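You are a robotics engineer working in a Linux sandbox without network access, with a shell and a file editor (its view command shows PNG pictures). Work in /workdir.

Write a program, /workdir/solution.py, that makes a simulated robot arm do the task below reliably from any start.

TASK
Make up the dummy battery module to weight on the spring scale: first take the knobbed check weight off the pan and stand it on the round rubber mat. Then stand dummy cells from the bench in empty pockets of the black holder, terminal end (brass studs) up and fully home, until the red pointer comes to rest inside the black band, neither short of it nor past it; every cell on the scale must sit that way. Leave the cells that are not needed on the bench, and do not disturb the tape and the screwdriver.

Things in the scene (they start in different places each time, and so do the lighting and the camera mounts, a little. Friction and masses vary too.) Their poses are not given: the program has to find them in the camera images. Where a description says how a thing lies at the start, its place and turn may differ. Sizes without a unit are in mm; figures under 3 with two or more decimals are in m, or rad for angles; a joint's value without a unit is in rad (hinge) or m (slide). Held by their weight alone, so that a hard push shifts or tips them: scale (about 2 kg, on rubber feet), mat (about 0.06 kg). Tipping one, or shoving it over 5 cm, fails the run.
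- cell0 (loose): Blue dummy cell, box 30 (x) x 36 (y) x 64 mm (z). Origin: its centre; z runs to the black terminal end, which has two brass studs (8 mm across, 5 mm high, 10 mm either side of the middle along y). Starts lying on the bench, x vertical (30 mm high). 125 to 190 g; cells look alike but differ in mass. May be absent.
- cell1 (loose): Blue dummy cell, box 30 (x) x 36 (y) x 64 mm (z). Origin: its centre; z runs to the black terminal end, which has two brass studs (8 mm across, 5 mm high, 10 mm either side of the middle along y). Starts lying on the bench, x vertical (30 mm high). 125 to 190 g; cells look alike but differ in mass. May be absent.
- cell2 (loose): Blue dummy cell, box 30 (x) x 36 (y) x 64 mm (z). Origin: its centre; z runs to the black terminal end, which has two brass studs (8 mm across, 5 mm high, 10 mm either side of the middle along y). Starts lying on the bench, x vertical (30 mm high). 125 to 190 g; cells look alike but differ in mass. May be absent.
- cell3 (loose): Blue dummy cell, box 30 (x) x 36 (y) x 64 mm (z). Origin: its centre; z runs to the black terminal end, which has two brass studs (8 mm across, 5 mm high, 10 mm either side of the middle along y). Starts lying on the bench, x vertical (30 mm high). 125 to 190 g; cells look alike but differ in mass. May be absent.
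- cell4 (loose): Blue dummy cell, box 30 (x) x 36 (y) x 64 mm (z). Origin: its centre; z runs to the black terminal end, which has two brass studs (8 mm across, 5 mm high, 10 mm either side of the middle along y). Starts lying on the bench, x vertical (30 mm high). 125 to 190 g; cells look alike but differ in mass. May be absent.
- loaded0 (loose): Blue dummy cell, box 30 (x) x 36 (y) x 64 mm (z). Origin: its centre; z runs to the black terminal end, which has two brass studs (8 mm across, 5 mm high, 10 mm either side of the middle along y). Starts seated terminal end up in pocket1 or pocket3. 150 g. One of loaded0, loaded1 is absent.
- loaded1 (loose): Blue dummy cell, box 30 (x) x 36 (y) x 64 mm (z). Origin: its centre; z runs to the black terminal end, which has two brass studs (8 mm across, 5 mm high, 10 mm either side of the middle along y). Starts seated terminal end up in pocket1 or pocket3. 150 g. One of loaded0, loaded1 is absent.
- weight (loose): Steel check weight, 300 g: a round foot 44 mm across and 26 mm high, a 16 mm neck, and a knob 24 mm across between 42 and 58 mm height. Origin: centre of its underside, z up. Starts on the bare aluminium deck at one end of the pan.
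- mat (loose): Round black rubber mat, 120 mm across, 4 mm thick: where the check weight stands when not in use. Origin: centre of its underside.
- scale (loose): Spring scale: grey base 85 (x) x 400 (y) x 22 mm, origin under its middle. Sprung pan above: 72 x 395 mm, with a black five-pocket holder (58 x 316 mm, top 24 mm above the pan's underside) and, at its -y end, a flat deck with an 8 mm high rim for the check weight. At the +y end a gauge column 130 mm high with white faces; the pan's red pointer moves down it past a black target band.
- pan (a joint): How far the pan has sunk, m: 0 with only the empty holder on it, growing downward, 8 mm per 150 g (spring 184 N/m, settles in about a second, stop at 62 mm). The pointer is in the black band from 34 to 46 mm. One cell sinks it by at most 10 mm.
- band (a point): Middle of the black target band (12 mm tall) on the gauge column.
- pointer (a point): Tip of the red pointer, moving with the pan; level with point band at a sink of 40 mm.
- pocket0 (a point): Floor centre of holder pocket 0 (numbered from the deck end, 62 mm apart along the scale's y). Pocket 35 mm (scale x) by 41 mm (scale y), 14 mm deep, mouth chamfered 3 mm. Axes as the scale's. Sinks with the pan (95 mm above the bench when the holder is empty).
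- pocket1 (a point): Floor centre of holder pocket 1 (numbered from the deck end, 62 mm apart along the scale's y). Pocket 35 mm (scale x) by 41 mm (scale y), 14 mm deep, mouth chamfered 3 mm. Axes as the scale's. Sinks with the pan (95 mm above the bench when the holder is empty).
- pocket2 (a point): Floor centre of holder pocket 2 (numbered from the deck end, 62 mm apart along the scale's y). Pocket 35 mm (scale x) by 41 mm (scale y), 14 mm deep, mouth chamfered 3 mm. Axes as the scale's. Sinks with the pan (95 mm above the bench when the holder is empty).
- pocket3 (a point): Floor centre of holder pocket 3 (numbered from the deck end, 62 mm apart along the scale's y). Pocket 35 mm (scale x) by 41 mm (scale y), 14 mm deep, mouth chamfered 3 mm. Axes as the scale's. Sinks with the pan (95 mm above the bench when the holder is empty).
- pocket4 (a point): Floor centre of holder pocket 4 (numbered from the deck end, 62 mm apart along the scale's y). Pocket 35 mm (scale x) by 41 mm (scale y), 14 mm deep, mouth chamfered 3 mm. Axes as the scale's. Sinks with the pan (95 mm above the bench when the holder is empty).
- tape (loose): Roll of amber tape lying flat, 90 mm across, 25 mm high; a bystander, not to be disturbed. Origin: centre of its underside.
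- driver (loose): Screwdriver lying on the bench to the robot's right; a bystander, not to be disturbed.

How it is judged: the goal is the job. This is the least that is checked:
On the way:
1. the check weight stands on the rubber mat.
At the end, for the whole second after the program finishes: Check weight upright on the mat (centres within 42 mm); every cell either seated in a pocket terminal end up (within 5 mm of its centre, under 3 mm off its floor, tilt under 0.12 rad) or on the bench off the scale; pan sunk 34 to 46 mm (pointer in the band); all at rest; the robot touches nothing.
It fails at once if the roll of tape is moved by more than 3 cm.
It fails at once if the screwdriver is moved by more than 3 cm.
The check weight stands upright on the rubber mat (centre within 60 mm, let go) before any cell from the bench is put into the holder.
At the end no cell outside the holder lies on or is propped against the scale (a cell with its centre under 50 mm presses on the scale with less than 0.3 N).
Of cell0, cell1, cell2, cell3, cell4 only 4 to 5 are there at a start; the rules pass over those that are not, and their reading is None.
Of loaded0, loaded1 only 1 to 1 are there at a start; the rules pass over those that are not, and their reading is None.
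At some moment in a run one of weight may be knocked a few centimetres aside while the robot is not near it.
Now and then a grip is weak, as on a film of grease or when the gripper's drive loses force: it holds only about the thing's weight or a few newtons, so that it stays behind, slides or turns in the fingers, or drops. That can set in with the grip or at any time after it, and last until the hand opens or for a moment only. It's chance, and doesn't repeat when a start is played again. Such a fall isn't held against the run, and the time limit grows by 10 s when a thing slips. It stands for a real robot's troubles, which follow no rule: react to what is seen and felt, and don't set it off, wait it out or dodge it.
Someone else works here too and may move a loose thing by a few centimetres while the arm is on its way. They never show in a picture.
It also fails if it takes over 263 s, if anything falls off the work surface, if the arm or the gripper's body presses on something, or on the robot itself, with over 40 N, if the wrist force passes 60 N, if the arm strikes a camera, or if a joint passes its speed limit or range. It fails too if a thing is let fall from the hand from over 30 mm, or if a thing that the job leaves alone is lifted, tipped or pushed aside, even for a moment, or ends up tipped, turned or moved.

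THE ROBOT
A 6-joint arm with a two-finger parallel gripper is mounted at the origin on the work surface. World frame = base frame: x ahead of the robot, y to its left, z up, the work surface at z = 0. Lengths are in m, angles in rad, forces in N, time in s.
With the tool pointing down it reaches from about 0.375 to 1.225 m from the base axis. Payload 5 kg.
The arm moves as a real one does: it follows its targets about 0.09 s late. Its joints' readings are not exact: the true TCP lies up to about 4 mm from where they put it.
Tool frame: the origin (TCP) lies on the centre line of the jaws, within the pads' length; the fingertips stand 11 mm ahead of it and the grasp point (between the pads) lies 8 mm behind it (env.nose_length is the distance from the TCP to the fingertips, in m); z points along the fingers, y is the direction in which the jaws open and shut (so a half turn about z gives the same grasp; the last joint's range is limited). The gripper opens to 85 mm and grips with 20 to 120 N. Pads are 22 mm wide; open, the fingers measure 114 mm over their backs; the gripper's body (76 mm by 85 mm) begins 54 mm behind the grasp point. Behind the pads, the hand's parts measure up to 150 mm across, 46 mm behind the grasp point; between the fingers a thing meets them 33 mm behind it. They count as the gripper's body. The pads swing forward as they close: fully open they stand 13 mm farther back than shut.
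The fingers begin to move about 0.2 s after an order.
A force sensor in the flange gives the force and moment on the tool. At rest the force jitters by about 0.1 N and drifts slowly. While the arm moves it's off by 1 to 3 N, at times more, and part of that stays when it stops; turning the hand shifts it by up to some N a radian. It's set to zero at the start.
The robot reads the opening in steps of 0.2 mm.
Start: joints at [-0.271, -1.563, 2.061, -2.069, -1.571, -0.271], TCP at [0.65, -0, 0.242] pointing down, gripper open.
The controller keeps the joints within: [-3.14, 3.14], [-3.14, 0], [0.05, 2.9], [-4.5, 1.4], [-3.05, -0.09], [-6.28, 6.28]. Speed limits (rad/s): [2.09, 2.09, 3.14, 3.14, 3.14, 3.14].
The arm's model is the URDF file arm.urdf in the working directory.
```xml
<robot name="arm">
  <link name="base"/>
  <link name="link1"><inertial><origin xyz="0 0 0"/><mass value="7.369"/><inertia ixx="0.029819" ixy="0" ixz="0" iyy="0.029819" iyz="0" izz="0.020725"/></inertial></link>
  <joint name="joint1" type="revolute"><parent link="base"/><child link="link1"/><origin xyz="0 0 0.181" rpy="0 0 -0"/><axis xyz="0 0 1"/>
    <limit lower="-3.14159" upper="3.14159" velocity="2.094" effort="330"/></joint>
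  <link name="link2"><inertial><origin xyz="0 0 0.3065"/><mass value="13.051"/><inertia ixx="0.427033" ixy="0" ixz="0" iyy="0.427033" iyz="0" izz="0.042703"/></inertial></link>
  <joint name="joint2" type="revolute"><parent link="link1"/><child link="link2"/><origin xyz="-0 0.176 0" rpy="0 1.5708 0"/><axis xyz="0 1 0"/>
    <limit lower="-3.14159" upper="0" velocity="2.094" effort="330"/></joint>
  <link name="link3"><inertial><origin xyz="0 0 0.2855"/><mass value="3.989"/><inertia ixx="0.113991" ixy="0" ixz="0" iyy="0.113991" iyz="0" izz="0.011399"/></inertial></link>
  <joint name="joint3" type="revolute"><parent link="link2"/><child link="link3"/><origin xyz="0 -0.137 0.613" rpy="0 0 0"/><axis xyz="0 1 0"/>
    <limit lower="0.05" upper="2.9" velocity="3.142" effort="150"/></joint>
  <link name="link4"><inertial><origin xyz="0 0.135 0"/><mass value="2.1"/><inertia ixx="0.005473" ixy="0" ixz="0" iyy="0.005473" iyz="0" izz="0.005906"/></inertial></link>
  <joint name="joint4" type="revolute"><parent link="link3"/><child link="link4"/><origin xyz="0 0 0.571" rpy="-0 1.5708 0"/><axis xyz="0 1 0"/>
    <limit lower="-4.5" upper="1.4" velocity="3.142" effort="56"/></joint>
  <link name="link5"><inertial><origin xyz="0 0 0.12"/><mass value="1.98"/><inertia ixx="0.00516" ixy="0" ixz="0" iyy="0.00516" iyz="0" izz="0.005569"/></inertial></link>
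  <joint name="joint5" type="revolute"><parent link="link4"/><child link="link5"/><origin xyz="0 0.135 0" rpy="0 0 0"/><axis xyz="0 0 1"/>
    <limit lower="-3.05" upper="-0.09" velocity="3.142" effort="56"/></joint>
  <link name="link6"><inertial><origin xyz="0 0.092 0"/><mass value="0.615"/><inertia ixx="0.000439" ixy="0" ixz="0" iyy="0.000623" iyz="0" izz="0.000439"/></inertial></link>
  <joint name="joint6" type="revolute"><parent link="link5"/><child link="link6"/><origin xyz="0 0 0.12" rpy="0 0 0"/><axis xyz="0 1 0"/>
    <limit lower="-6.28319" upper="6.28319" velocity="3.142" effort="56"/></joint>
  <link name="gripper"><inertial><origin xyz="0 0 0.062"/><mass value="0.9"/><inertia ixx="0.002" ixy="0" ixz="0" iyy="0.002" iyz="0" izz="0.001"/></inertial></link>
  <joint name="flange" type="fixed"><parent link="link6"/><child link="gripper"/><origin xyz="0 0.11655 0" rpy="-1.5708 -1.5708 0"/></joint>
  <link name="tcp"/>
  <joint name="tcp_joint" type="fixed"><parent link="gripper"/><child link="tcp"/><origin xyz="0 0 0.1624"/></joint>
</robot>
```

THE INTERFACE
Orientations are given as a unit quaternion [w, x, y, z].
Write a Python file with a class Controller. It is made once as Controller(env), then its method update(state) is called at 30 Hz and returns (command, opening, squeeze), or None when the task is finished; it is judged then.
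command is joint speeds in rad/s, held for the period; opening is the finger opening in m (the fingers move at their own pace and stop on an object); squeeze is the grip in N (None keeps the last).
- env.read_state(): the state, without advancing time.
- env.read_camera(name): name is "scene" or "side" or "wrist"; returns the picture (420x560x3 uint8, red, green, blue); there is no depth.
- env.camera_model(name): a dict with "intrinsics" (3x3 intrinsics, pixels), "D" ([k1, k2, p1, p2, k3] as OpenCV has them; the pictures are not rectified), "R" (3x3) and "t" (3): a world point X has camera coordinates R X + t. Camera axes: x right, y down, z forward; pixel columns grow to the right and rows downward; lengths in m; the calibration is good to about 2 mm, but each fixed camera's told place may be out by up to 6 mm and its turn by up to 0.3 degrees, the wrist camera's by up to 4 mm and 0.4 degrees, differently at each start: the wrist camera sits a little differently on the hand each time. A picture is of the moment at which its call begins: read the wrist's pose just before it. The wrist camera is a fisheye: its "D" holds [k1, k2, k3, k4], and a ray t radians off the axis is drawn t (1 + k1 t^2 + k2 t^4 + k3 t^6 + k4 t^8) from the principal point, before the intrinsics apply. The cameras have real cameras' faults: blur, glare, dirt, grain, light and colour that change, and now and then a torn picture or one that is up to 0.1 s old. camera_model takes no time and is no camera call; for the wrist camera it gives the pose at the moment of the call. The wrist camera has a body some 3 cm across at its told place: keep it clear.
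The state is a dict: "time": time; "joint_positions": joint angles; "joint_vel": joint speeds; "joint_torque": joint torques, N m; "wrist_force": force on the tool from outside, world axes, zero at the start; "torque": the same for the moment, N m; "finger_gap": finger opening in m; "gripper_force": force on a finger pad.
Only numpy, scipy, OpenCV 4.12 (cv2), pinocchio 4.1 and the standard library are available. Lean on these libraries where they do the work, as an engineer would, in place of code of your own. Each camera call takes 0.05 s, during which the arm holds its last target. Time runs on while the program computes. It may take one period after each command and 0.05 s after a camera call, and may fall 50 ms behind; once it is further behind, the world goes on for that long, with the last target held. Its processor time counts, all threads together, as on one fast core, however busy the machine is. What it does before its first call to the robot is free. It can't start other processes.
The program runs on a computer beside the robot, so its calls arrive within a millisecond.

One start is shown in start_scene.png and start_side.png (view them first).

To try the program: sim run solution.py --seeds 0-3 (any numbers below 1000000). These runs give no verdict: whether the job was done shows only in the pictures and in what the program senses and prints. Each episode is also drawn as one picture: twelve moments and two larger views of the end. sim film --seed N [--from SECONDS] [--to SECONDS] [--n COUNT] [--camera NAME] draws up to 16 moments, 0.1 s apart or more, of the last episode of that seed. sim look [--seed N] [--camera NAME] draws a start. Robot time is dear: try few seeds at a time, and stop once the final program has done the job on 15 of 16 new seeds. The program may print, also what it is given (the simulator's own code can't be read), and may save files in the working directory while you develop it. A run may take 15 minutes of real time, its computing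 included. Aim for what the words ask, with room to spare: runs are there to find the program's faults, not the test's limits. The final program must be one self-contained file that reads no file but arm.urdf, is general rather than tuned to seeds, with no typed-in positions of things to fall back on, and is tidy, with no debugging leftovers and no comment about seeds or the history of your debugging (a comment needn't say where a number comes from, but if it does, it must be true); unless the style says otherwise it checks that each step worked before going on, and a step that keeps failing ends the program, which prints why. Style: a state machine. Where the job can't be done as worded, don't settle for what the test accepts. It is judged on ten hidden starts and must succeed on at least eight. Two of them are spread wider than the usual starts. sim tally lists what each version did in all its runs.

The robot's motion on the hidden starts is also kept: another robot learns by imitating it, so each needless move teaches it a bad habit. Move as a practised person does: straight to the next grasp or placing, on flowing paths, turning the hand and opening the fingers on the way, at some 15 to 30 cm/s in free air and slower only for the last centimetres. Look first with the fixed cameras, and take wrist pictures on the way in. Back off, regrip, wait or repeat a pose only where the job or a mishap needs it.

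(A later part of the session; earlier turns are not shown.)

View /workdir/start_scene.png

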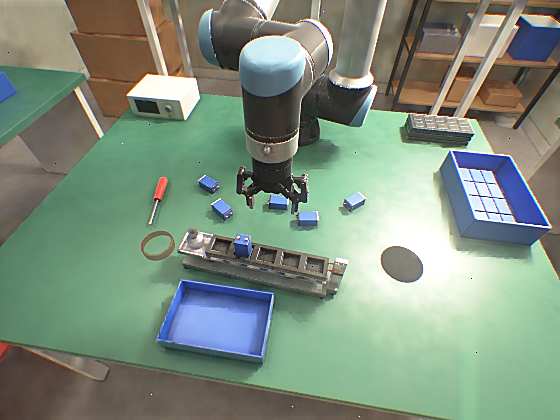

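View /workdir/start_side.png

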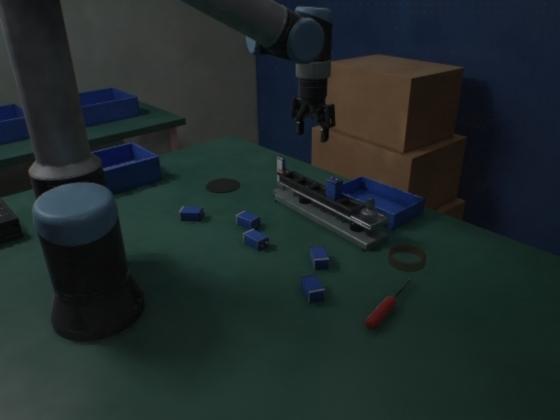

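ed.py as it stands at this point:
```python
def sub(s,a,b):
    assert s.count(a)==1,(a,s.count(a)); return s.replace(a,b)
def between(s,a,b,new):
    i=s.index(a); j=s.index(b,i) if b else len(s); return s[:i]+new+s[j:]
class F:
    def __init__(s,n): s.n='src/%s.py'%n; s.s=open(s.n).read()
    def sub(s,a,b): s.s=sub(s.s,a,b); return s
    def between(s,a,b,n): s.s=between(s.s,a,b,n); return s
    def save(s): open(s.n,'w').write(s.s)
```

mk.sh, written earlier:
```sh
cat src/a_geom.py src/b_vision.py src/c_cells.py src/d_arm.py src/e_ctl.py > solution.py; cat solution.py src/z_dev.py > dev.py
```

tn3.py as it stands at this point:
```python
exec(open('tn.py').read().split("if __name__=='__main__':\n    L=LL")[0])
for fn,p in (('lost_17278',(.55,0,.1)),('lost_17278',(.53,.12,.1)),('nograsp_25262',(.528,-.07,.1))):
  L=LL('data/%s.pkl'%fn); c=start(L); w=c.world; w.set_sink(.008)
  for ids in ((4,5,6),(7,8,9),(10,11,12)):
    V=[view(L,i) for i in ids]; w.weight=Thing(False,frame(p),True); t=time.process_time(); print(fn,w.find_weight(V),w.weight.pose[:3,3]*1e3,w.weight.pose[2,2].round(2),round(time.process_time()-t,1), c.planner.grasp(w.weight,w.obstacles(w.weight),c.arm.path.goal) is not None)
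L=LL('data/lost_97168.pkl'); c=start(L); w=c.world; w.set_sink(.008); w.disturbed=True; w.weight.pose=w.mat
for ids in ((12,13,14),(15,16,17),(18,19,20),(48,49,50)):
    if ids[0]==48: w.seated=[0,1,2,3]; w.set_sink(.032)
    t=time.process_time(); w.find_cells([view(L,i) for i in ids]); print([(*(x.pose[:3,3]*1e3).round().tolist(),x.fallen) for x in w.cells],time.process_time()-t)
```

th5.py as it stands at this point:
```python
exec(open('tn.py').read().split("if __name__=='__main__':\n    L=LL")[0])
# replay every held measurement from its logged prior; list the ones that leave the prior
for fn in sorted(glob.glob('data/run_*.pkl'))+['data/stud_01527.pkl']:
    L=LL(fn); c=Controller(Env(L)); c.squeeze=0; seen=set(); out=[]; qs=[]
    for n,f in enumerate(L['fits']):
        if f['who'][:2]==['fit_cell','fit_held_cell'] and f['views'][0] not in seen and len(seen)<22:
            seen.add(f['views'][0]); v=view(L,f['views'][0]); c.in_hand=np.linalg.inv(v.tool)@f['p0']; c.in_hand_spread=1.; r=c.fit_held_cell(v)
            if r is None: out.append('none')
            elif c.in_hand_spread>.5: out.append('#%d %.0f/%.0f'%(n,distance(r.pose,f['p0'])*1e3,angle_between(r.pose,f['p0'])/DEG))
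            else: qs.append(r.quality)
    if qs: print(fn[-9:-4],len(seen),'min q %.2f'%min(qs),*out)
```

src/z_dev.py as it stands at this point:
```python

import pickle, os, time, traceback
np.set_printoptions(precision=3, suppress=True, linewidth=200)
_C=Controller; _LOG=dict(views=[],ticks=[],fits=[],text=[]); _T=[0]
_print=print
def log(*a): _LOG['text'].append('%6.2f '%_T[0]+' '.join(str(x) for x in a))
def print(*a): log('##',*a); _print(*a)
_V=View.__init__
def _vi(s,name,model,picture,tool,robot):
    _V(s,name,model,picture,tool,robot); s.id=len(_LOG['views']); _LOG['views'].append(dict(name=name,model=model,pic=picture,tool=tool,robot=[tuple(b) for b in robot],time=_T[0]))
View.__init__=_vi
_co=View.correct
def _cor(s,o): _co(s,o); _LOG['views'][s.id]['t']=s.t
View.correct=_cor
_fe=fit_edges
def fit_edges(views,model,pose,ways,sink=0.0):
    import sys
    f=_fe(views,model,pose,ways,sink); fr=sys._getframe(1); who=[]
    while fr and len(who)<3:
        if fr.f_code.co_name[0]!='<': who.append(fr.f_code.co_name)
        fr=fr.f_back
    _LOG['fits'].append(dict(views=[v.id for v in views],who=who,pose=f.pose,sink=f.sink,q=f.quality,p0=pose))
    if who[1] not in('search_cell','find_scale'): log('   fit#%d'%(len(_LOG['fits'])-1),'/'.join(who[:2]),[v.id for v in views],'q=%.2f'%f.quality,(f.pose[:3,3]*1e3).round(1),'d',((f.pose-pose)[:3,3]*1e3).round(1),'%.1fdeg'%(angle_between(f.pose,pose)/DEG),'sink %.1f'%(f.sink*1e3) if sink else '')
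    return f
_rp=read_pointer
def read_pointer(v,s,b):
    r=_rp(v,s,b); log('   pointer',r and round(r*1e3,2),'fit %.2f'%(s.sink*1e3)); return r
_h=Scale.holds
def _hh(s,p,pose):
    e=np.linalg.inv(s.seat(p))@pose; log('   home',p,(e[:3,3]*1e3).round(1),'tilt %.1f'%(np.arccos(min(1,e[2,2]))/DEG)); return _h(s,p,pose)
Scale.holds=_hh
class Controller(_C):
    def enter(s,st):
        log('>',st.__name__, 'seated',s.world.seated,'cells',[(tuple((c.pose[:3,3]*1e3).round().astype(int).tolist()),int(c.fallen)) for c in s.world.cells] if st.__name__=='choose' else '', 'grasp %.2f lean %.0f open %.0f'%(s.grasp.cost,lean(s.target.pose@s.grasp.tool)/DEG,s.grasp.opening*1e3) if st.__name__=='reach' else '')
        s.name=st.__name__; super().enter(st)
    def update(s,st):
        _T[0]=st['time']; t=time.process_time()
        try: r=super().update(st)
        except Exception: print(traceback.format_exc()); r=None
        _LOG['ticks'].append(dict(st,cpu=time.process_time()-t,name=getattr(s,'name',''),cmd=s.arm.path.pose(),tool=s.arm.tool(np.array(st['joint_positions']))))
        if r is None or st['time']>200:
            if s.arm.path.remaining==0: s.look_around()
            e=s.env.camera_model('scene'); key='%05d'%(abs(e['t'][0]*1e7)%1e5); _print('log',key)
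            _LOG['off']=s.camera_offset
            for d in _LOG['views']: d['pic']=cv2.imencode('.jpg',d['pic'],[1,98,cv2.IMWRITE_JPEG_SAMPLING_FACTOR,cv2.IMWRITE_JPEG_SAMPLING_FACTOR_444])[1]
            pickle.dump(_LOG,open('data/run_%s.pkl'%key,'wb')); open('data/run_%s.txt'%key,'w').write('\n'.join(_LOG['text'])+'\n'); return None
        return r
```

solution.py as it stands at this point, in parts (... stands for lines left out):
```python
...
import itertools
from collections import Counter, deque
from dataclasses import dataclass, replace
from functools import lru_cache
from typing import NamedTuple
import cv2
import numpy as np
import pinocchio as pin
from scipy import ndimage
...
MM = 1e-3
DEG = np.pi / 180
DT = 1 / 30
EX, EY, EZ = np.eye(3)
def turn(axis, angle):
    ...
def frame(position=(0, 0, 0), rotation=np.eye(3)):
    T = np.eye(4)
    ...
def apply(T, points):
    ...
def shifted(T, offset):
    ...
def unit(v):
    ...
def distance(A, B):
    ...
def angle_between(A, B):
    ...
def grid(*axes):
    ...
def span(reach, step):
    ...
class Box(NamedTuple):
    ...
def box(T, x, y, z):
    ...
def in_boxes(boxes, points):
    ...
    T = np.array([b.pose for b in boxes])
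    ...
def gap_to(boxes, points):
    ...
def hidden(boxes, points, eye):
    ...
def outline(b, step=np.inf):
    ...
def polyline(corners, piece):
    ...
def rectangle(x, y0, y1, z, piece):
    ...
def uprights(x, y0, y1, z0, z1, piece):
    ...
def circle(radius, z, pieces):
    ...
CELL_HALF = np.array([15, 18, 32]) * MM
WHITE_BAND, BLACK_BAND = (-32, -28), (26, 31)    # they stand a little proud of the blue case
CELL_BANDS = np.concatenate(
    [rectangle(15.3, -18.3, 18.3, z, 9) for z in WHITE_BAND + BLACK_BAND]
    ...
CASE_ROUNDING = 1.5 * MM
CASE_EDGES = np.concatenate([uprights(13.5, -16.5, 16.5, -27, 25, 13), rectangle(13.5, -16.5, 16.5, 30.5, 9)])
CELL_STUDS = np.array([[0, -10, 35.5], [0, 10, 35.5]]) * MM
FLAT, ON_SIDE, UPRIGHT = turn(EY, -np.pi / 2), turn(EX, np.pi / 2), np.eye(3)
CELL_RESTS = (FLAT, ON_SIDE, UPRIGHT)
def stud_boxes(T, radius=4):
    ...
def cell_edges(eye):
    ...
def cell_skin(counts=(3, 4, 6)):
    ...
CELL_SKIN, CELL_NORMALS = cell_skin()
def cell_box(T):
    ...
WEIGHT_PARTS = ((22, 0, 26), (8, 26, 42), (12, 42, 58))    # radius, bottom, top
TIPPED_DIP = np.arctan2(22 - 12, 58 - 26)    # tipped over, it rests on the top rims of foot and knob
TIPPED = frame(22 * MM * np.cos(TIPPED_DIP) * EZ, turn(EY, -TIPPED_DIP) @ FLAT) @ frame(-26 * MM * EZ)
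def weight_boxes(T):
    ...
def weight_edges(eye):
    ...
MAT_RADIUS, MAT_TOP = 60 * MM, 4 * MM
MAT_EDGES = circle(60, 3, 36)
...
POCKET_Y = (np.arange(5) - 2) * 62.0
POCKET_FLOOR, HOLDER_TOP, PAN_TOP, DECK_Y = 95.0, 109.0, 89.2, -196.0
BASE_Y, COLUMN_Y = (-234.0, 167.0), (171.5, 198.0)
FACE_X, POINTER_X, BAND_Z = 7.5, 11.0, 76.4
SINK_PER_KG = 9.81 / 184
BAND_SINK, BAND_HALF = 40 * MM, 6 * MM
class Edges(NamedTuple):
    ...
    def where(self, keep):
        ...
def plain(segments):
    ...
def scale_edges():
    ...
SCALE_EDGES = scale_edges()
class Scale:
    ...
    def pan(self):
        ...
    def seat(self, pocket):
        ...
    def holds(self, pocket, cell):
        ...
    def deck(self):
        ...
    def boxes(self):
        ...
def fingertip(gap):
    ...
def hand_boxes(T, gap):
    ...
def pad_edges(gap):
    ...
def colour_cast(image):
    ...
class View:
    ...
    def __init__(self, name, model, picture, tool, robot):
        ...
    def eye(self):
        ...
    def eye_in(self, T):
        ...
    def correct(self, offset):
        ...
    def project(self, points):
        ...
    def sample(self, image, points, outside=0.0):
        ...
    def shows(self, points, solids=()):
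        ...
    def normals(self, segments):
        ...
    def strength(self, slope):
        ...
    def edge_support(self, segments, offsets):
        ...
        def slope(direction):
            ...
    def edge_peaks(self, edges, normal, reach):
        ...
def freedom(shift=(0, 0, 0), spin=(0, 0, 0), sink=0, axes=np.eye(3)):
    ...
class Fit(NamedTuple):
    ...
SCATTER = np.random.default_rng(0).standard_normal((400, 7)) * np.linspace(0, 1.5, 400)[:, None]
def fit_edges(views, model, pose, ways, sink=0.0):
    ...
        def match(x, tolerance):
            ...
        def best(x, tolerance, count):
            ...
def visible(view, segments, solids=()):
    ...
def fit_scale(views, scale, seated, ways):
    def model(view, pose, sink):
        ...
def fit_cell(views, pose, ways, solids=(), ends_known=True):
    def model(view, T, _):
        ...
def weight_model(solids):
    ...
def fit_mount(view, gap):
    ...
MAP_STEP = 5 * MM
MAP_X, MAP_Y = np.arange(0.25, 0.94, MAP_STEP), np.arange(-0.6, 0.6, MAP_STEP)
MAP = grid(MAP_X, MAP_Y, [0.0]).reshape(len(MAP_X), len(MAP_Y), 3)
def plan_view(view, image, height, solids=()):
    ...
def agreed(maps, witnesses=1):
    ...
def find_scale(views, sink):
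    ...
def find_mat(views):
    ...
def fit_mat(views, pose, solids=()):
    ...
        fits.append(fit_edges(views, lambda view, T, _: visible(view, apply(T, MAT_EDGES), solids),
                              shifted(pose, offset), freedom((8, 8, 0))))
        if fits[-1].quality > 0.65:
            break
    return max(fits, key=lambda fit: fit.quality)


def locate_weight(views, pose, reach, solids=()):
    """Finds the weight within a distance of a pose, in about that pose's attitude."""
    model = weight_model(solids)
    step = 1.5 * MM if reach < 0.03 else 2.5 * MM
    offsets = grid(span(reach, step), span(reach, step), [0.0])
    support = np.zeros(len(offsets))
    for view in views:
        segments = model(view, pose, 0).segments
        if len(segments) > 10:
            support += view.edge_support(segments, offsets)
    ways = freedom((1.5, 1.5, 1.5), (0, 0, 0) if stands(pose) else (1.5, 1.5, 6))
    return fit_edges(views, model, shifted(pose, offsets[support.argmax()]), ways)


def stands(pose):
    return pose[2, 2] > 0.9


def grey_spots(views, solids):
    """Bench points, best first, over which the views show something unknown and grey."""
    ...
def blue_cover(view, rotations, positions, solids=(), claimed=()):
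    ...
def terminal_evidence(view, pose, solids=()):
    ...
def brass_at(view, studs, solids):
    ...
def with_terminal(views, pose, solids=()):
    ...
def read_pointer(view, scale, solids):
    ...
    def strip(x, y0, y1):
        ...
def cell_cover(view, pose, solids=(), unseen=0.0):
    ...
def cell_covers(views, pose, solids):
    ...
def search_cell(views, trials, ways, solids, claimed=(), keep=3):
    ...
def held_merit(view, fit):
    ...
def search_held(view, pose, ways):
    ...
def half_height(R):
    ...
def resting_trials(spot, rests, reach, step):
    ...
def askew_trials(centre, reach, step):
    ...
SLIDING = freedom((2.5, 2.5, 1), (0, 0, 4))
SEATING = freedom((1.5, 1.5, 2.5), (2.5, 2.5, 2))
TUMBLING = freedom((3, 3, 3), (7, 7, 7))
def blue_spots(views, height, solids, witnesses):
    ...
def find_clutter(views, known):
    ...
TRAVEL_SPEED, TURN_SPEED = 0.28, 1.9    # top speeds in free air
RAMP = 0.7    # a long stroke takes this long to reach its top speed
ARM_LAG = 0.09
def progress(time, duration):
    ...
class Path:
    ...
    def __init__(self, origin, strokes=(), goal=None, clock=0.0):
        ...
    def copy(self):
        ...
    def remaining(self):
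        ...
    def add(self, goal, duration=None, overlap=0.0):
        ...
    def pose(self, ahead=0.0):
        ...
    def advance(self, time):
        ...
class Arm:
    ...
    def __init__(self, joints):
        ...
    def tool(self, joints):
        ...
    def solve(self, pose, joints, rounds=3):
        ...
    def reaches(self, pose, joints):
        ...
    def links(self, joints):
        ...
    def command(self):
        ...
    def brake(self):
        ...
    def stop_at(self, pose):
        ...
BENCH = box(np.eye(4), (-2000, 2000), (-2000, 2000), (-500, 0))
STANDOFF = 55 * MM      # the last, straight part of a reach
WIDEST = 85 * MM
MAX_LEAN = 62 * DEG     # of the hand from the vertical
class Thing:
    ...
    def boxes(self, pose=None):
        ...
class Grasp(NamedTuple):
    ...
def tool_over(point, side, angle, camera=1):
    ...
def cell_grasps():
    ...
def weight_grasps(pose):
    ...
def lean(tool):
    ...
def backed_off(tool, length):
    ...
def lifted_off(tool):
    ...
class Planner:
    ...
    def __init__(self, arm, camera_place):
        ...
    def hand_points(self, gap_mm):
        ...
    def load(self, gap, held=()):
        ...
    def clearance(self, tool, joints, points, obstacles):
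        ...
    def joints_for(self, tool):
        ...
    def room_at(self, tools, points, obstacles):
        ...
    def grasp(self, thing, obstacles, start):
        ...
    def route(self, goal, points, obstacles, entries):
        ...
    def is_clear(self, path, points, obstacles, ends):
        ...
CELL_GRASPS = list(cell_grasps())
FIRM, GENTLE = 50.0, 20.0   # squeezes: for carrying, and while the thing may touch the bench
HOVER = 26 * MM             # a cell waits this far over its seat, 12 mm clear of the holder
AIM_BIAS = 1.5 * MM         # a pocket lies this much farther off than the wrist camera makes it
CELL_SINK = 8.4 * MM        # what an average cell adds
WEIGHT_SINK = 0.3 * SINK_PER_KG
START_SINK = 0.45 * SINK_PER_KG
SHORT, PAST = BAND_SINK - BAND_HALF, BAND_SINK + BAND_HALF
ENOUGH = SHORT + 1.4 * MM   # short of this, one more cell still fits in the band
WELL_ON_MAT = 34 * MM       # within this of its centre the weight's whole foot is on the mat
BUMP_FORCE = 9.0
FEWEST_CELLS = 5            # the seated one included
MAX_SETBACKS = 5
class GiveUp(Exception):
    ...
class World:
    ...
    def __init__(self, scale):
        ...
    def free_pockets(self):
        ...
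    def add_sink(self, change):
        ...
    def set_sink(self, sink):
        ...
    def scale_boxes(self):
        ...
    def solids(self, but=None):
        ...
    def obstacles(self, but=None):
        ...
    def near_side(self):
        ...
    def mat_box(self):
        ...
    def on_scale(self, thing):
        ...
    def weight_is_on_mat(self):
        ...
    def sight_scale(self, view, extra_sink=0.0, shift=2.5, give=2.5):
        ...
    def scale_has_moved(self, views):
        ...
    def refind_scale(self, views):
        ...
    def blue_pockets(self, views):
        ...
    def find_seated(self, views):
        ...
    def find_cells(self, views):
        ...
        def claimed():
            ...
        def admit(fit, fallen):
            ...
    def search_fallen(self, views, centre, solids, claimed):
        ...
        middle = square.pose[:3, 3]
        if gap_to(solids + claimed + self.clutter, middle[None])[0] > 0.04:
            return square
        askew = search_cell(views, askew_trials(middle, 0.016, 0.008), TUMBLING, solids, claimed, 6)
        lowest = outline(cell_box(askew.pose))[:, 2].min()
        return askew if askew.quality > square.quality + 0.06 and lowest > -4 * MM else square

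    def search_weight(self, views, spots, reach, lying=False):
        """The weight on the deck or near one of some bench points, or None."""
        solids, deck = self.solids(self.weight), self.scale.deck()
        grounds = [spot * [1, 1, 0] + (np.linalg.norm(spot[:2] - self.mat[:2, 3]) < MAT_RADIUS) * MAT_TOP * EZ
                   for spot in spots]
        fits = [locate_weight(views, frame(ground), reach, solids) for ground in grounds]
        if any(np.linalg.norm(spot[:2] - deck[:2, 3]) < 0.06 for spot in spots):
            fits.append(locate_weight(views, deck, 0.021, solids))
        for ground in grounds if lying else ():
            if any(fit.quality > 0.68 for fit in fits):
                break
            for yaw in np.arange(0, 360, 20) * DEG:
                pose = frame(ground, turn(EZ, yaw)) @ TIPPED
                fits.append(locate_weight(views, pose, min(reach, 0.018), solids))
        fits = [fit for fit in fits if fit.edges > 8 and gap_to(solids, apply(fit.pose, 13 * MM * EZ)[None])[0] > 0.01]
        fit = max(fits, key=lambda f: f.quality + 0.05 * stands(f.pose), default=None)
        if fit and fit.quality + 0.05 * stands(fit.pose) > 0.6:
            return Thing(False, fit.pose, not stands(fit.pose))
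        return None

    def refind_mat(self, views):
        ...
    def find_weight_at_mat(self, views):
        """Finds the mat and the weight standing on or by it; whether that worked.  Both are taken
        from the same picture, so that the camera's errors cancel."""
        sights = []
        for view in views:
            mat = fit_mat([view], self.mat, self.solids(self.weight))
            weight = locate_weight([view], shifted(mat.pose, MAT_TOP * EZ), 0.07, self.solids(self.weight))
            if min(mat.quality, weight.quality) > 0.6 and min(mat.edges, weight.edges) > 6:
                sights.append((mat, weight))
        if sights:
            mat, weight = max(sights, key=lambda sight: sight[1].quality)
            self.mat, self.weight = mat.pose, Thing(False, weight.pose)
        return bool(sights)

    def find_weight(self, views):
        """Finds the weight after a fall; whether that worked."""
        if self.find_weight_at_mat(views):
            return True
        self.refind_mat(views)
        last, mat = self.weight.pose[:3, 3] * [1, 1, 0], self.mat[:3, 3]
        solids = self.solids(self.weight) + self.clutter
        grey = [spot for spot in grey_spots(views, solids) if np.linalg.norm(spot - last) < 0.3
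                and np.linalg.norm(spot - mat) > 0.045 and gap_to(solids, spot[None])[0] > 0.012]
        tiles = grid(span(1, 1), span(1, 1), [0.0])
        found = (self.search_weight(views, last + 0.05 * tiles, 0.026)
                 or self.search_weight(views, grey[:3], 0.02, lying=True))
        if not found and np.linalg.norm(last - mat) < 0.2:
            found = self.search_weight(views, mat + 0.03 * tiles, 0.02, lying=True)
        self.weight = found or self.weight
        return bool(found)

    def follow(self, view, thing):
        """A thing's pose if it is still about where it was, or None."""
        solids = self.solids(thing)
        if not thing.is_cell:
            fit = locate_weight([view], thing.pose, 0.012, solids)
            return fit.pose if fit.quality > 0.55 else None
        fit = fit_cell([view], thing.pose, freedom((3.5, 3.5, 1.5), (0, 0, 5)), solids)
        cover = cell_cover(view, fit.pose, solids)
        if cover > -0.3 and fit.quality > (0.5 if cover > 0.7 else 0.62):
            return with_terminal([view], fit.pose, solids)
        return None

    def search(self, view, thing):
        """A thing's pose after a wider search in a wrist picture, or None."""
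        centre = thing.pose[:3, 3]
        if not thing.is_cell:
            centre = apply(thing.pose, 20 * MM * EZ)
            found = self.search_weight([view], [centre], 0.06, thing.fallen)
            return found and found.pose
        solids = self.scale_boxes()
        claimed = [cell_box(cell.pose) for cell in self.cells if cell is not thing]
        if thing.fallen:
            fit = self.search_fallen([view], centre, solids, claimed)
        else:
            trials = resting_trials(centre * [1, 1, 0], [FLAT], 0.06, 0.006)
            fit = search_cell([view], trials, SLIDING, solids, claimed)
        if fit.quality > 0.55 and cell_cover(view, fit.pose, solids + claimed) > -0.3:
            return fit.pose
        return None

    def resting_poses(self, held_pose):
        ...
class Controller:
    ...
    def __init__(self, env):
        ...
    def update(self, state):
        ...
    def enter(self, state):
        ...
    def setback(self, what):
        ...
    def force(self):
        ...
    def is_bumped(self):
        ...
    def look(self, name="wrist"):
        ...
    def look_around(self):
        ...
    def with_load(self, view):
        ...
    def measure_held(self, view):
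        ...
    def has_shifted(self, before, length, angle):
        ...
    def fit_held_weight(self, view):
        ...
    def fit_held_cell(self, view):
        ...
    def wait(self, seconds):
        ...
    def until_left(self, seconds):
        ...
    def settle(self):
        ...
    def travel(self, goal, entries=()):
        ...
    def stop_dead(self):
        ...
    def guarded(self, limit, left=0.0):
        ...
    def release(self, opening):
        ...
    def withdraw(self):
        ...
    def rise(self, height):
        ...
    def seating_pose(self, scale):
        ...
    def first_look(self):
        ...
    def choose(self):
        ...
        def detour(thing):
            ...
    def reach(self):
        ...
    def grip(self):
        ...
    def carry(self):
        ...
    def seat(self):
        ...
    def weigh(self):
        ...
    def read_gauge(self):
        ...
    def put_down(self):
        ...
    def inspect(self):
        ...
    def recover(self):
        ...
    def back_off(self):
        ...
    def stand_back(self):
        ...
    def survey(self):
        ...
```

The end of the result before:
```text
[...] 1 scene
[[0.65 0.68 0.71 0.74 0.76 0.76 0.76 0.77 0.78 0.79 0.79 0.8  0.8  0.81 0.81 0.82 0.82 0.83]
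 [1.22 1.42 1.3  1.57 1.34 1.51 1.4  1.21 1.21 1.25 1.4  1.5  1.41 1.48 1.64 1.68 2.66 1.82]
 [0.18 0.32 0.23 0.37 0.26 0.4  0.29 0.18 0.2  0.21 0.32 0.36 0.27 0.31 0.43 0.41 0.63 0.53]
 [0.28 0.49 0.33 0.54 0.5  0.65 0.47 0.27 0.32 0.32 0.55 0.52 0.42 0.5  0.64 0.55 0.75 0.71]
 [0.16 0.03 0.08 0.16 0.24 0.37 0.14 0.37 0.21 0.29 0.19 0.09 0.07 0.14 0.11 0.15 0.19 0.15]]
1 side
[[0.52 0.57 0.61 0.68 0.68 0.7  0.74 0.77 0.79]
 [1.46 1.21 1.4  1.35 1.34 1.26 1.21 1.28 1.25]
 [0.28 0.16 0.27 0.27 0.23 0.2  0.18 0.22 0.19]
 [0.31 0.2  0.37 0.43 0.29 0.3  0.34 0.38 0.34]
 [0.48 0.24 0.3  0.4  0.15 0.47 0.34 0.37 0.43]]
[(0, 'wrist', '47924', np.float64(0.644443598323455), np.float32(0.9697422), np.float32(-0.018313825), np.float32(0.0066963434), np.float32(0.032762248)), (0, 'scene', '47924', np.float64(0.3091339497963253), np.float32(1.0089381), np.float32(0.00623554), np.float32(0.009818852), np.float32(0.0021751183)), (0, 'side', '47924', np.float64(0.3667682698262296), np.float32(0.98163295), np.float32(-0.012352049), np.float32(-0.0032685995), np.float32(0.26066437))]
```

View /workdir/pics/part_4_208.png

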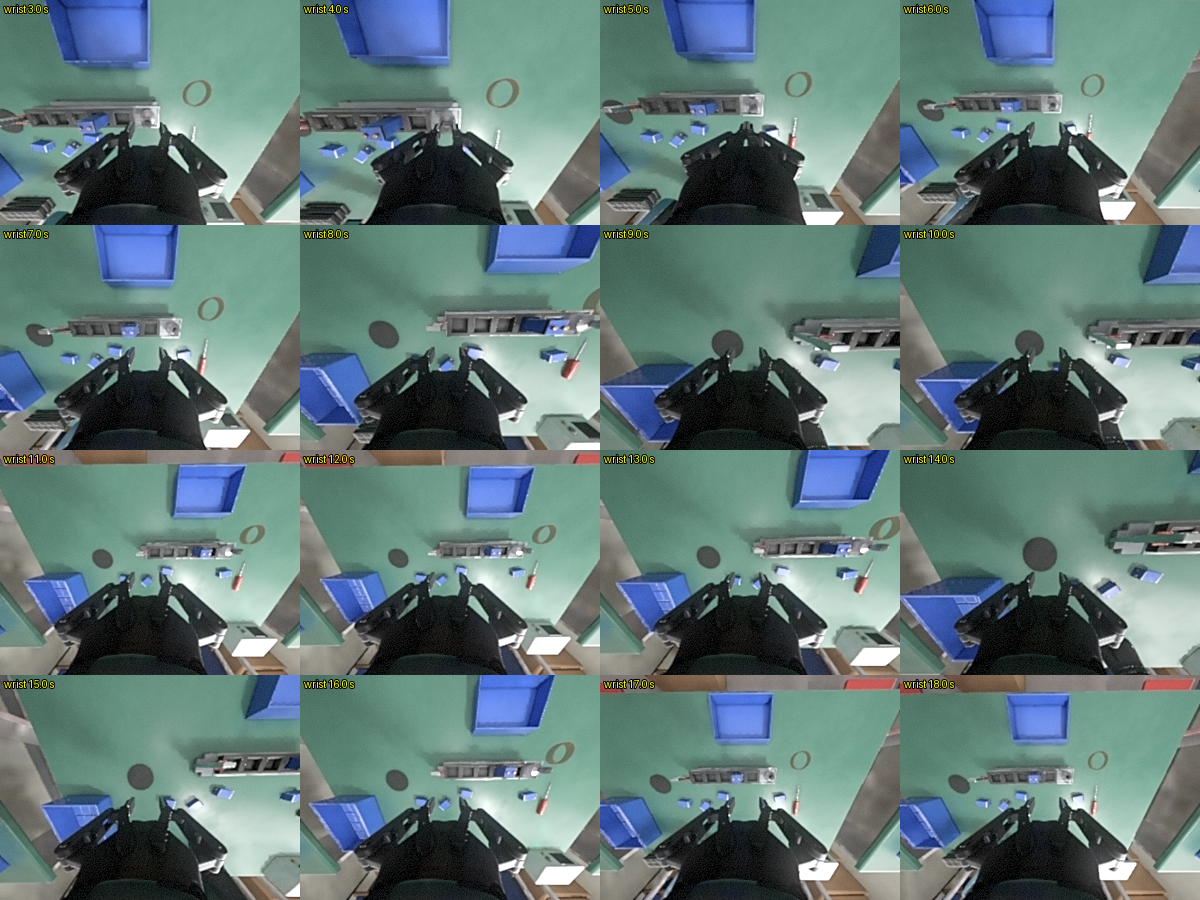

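```bash
cd /workdir && cp solution.py prev.py && cat > p28.py <<'E'
from ed import F
F('b_vision').sub('''def stands(pose):''','''def shines(view, pose, mat, solids):
    """Whether a standing weight's steel shoulder shows brighter than the mat, whose grain in a
    dark picture can pass for the weight's edges."""
    shoulder, rubber = apply(pose, circle(16, 26, 24).mean(1)), apply(mat, circle(45, 4, 36).mean(1))
    shoulder, rubber = shoulder[view.shows(shoulder, solids)], rubber[view.shows(rubber, solids + weight_boxes(pose))]
    if min(len(shoulder), len(rubber)) < 4:
        return False
    steel, black = (view.sample(view.shade, points)[:, 0] for points in (shoulder, rubber))
    return np.percentile(steel, 75) > np.median(black) + 0.13


def stands(pose):''').save()
f=F('e_ctl')
f.sub('''    def search_weight(self, views, spots, reach, lying=False):
        """The weight on the deck or near one of some bench points, or None."""
''','''    def pan_is_laden(self):
        """Whether the pan carries much more than the seated cells."""
        return self.scale.sink > len(self.seated) * CELL_SINK + WEIGHT_SINK / 2

    def fit_weight(self, views, pose, reach, mat):
        solids = self.solids(self.weight)
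        fit = locate_weight(views, pose, reach, solids)
        at_mat = stands(fit.pose) and distance(fit.pose, mat) < MAT_RADIUS + 0.02
        if at_mat and not any(shines(view, fit.pose, mat, solids) for view in views):
            return fit._replace(quality=0.0)
        return fit

    def search_weight(self, views, spots, reach, lying=False):
        """The weight on the deck or near one of some bench points, or None."""
''').sub('''        fits = [locate_weight(views, frame(ground), reach, solids) for ground in grounds]
        if any(np.linalg.norm(spot[:2] - deck[:2, 3]) < 0.06 for spot in spots):
            fits.append(locate_weight(views, deck, 0.021, solids))
''','''        fits = [locate_weight(views, deck, 0.021, solids)] if self.pan_is_laden() else []
        if not fits or fits[0].quality < 0.55:
            fits += [self.fit_weight(views, frame(ground), reach, self.mat) for ground in grounds]
''').sub("weight = locate_weight([view], shifted(mat.pose, MAT_TOP * EZ), 0.07, self.solids(self.weight))","weight = self.fit_weight([view], shifted(mat.pose, MAT_TOP * EZ), 0.07, mat.pose)"
).sub('''        if self.find_weight_at_mat(views):
            return True
        self.refind_mat(views)
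        last, mat = self.weight.pose[:3, 3] * [1, 1, 0], self.mat[:3, 3]
''','''        self.refind_mat(views)
        last, mat = self.weight.pose[:3, 3] * [1, 1, 0], self.mat[:3, 3]
        by_mat = np.linalg.norm(last - mat) < 0.2
        if by_mat and self.find_weight_at_mat(views):
            return True
''').sub("if not found and np.linalg.norm(last - mat) < 0.2:","if not found and by_mat:"
).sub('''        solids = self.solids(thing)
        if not thing.is_cell:
            fit = locate_weight([view], thing.pose, 0.012, solids)
            return fit.pose if fit.quality > 0.55 else None
''','''        if not thing.is_cell:
            fit = self.fit_weight([view], thing.pose, 0.012, self.mat)
            return fit.pose if fit.quality > 0.55 else None
        solids = self.solids(thing)
''').save()
E
python3 p28.py && sh mk.sh && python3 -m pyflakes solution.py; awk 'length>120' solution.py
cat > tw4.py <<'E'
exec(open('tl.py').read().split("if __name__=='__main__':\n  I=[]\n  for k in (sys")[0])
import glob,copy
for f in sorted(glob.glob('data/run_*.pkl')):
    k=f[9:14]; L=load(k); c=start(L); w=c.world; V=c.look_around(); T0=w.weight.pose; m0=w.mat
    a=w.find_weight_at_mat(V); w.mat=m0
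    w.weight=Thing(False,shifted(T0,np.array([-.01,.01,.05])),True); t=time.process_time(); b=w.find_weight(V); dt=time.process_time()-t; e=distance(w.weight.pose,T0)*1e3
    q=[round(float(locate_weight(vv,w.scale.deck(),.021,w.scale_boxes()).quality),2) for vv in (V,V[:1])]
    # close wrist views of the weight on the mat
    mats=[x for x in L['fits'] if x['who'][0]=='fit_mat' and x['q']>.6]; sh=[]
    for x in L['fits']:
        if x['who'][:2]==['locate_weight','follow'] and x['pose'][2,3]<.02 and x['q']>.55:
            m=[y for y in mats if y['views'][0]<=x['views'][0]][-1]['pose']
            if distance(m,x['pose'])<.08: sh.append(bool(shines(view(L,x['views'][0]),x['pose'],m,w.scale_boxes())))
    end=None
    if any('Done' in t for t in L['text']):
        n=len(L['views']); w.weight=Thing(False,m0); w.cells=[]; w.seated=[0,1,2,3,4]; w.set_sink(.04); end=w.find_weight_at_mat([view(L,i) for i in range(n-3,n)]),round(distance(w.weight.pose,w.mat)*1e3)
    print(k,'phantom',a,'deck',b,'%.1fmm %.2fs'%(e,dt),q,'follow',sh,'end',end)
E
python3 tw4.py; python3 tn3.py; sim film --seed 210 --from 32.6 --n 1 --camera wrist
```

```text
01527 phantom False deck True 0.0mm 0.34s [0.71, 0.73] follow [True] end None
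05210 phantom False deck True 0.0mm 0.35s [0.73, 0.82] follow [True] end (True, 6)
05376 phantom False deck True 0.0mm 0.34s [0.76, 0.83] follow [True] end (True, 26)
08766 phantom False deck True 0.0mm 0.35s [0.75, 0.77] follow [True, True, True] end (True, 4)
17278 phantom False deck True 0.0mm 0.35s [0.65, 0.77] follow [] end None
18891 phantom False deck True 0.0mm 0.34s [0.72, 0.81] follow [True, True, True] end (True, 9)
23083 phantom False deck True 0.0mm 0.33s [0.63, 0.6] follow [True] end (True, 33)
24339 phantom False deck True 0.0mm 0.34s [0.73, 0.78] follow [True, True, True] end (True, 3)
25262 phantom False deck True 0.0mm 0.34s [0.74, 0.78] follow [] end None
26462 phantom False deck True 0.0mm 0.34s [0.71, 0.75] follow [True] end (True, 4)
29609 phantom False deck True 0.0mm 0.34s [0.71, 0.8] follow [True, True, True] end (True, 4)
36579 phantom False deck True 0.0mm 0.34s [0.77, 0.82] follow [True] end (True, 4)
42936 phantom False deck True 0.0mm 0.33s [0.71, 0.75] follow [True] end (True, 4)
45057 phantom False deck True 0.0mm 0.35s [0.69, 0.77] follow [True] end (True, 5)
47924 phantom False deck True 0.0mm 0.34s [0.71, 0.72] follow [] end None
48104 phantom False deck True 0.0mm 0.34s [0.71, 0.73] follow [True] end (True, 28)
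57138 phantom False deck True 0.0mm 0.34s [0.72, 0.76] follow [True] end (True, 31)
63188 phantom False deck True 0.0mm 0.34s [0.67, 0.72] follow [True, True, True] end (True, 4)
85224 phantom False deck True 0.0mm 0.34s [0.76, 0.85] follow [True] end (True, 26)
89822 phantom False deck True 0.0mm 0.34s [0.72, 0.76] follow [True, True, True] end (True, 5)
90269 phantom False deck True 0.0mm 0.35s [0.7, 0.75] follow [True] end None
96451 phantom False deck True 0.0mm 0.35s [0.69, 0.69] follow [True] end (True, 4)
97168 phantom False deck True 0.0mm 0.34s [0.71, 0.78] follow [True, True, True] end (True, 4)
lost_17278 True [560.69 -27.74  -0.85] 1.0 0.6 True
lost_17278 True [560.53 -27.76  -0.81] 1.0 0.7 True
lost_17278 True [558.82 -26.85  -0.86] 1.0 0.7 True
lost_17278 True [560.81 -27.57  -0.61] 1.0 0.8 True
lost_17278 True [560.57 -27.63  -0.68] 1.0 0.8 True
lost_17278 True [559.04 -27.16  -0.58] 1.0 0.8 True
nograsp_25262 True [ 542.88 -112.71   28.46] -0.29 1.4 False
nograsp_25262 True [ 541.38 -109.8    28.79] -0.3 1.8 False
nograsp_25262 True [ 542.93 -113.45   28.48] -0.29 1.3 False
[(494.0, -155.0, 16.0, False), (465.0, -259.0, 16.0, False), (439.0, -6.0, 16.0, False), (413.0, 104.0, 16.0, False)] 0.9463199119999999
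[(493.0, -155.0, 16.0, False), (465.0, -259.0, 16.0, False), (439.0, -6.0, 16.0, False), (413.0, 105.0, 16.0, False)] 1.059484222
[(493.0, -155.0, 16.0, False), (465.0, -258.0, 17.0, False), (439.0, -6.0, 16.0, False), (413.0, 105.0, 16.0, False)] 0.9163706469999973
[(413.0, 105.0, 16.0, False)] 1.7433852320000014
picture: /workdir/pics/part_5_210.png
```

```bash
cd /workdir && (sed "s/st\['time'\]>200/st['time']>22/" dev.py; sed -n '/^PLAN=/,$p' drop.py | sed "1s/.*/PLAN={'*':[('put_down',1,0.0)]}/") > inj.py && sim run inj.py --seeds 208; grep -E ">|##" data/run_47924.txt | cut -c1-120; python3 -c "
import cv2
a=cv2.imread('pics/film_64_210.png')[675:,:600]; b=cv2.imread('pics/film_64_211.png')[675:,:600]
import numpy as np
cv2.imwrite('z.png',np.hstack([cv2.resize(a[175:255,330:410],None,fx=9,fy=9,interpolation=cv2.INTER_CUBIC),cv2.resize(b[175:255,290:370],None,fx=9,fy=9,interpolation=cv2.INTER_CUBIC)]))"
```

View /workdir/z.png

```text
seed 208: ran (23.37 s, 1.38 s of it while the program computed)
  peaks (forces smoothed over 0.04 s; joint_speed as a share of its limit): {'wrist_N': 18.01, 'joint_speed': 0.68}
  printed:
    INJECTED drop at 4.0 [ 607. -218.  118.]
    12.0 s: a thing slipped from the fingers
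    log 47924
seed 208 drawn, picture: /workdir/pics/film_66_208.png
1 run
  0.00 > choose seated [1] cells [((481, 30, 15), 0), ((433, 280, 15), 0), ((464, -312, 16), 0), ((417, 145, 16), 0)] 
  1.07 > reach seated [1] cells  grasp 0.00 lean 0 open 54
  3.32 > grip seated [1] cells  
  3.82 > put_down seated [1] cells  
  4.04 ## INJECTED drop at 4.0 [ 607. -218.  118.]
  8.35 > choose seated [1] cells [((481, 32, 15), 0), ((433, 280, 15), 0), ((464, -312, 16), 0), ((418, 146, 16), 0)] 
  8.50 > reach seated [1] cells  grasp 0.56 lean 45 open 58
 10.95 > grip seated [1] cells  
 11.38 > carry seated [1] cells  
 11.98 > recover seated [1] cells  
 11.98 ## 12.0 s: a thing slipped from the fingers
 12.72 > survey seated [1] cells  
 13.32 > choose seated [1] cells [((482, 32, 16), 0), ((463, -312, 17), 0), ((416, 148, 16), 0), ((432, 280, 15), 0)] 
 13.81 > reach seated [1] cells  grasp 0.63 lean 45 open 58
 16.36 > grip seated [1] cells  
 16.79 > carry seated [1] cells  
 18.73 > seat seated [1] cells  
 21.11 > weigh seated [1] cells  
 21.34 > choose seated [1, 0] cells [((482, 32, 16), 0), ((463, -312, 17), 0), ((432, 280, 15), 0)] 
 21.43 > reach seated [1, 0] cells  grasp 1.12 lean 31 open 58
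```

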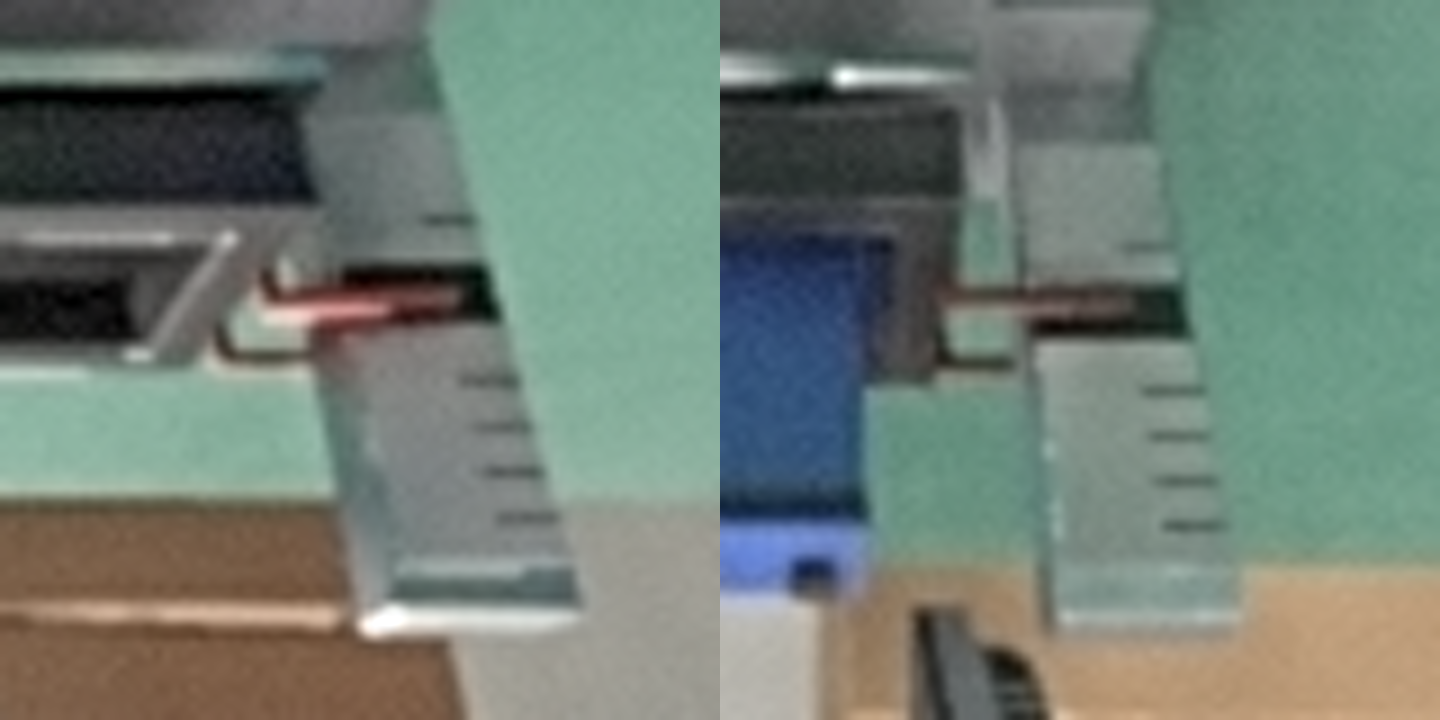

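```bash
cd /workdir && sed -i "s/s.due+.22/s.due+.55/; s/st\['time'\]>22/st['time']>16/" inj.py && sim run inj.py --seeds 208; grep -E ">|##" data/run_47924.txt | cut -c1-120
```

```text
seed 208: ran (17.32 s, 1.38 s of it while the program computed)
  peaks (forces smoothed over 0.04 s; joint_speed as a share of its limit): {'wrist_N': 13.75, 'joint_speed': 0.69}
  printed:
    INJECTED drop at 4.4 [ 594. -213.  156.]
    4.7 s: a thing slipped from the fingers
    log 47924
seed 208 drawn, picture: /workdir/pics/film_67_208.png
1 run
  0.00 > choose seated [1] cells [((481, 30, 15), 0), ((433, 280, 15), 0), ((464, -312, 16), 0), ((417, 145, 16), 0)] 
  1.04 > reach seated [1] cells  grasp 0.00 lean 0 open 54
  3.29 > grip seated [1] cells  
  3.79 > put_down seated [1] cells  
  4.38 ## INJECTED drop at 4.4 [ 594. -213.  156.]
  4.74 > recover seated [1] cells  
  4.74 ## 4.7 s: a thing slipped from the fingers
  5.47 > survey seated [1] cells  
  6.08 > choose seated [1] cells [((481, 30, 15), 0), ((433, 280, 15), 0), ((464, -313, 16), 0), ((418, 146, 16), 0)] 
  6.62 > reach seated [1] cells  grasp 0.00 lean 0 open 54
  8.28 > grip seated [1] cells  
  8.78 > put_down seated [1] cells  
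 13.92 > choose seated [1] cells [((481, 32, 15), 0), ((433, 280, 16), 0), ((464, -312, 17), 0), ((418, 146, 16), 0)] 
 14.07 > reach seated [1] cells  grasp 0.57 lean 45 open 58
```

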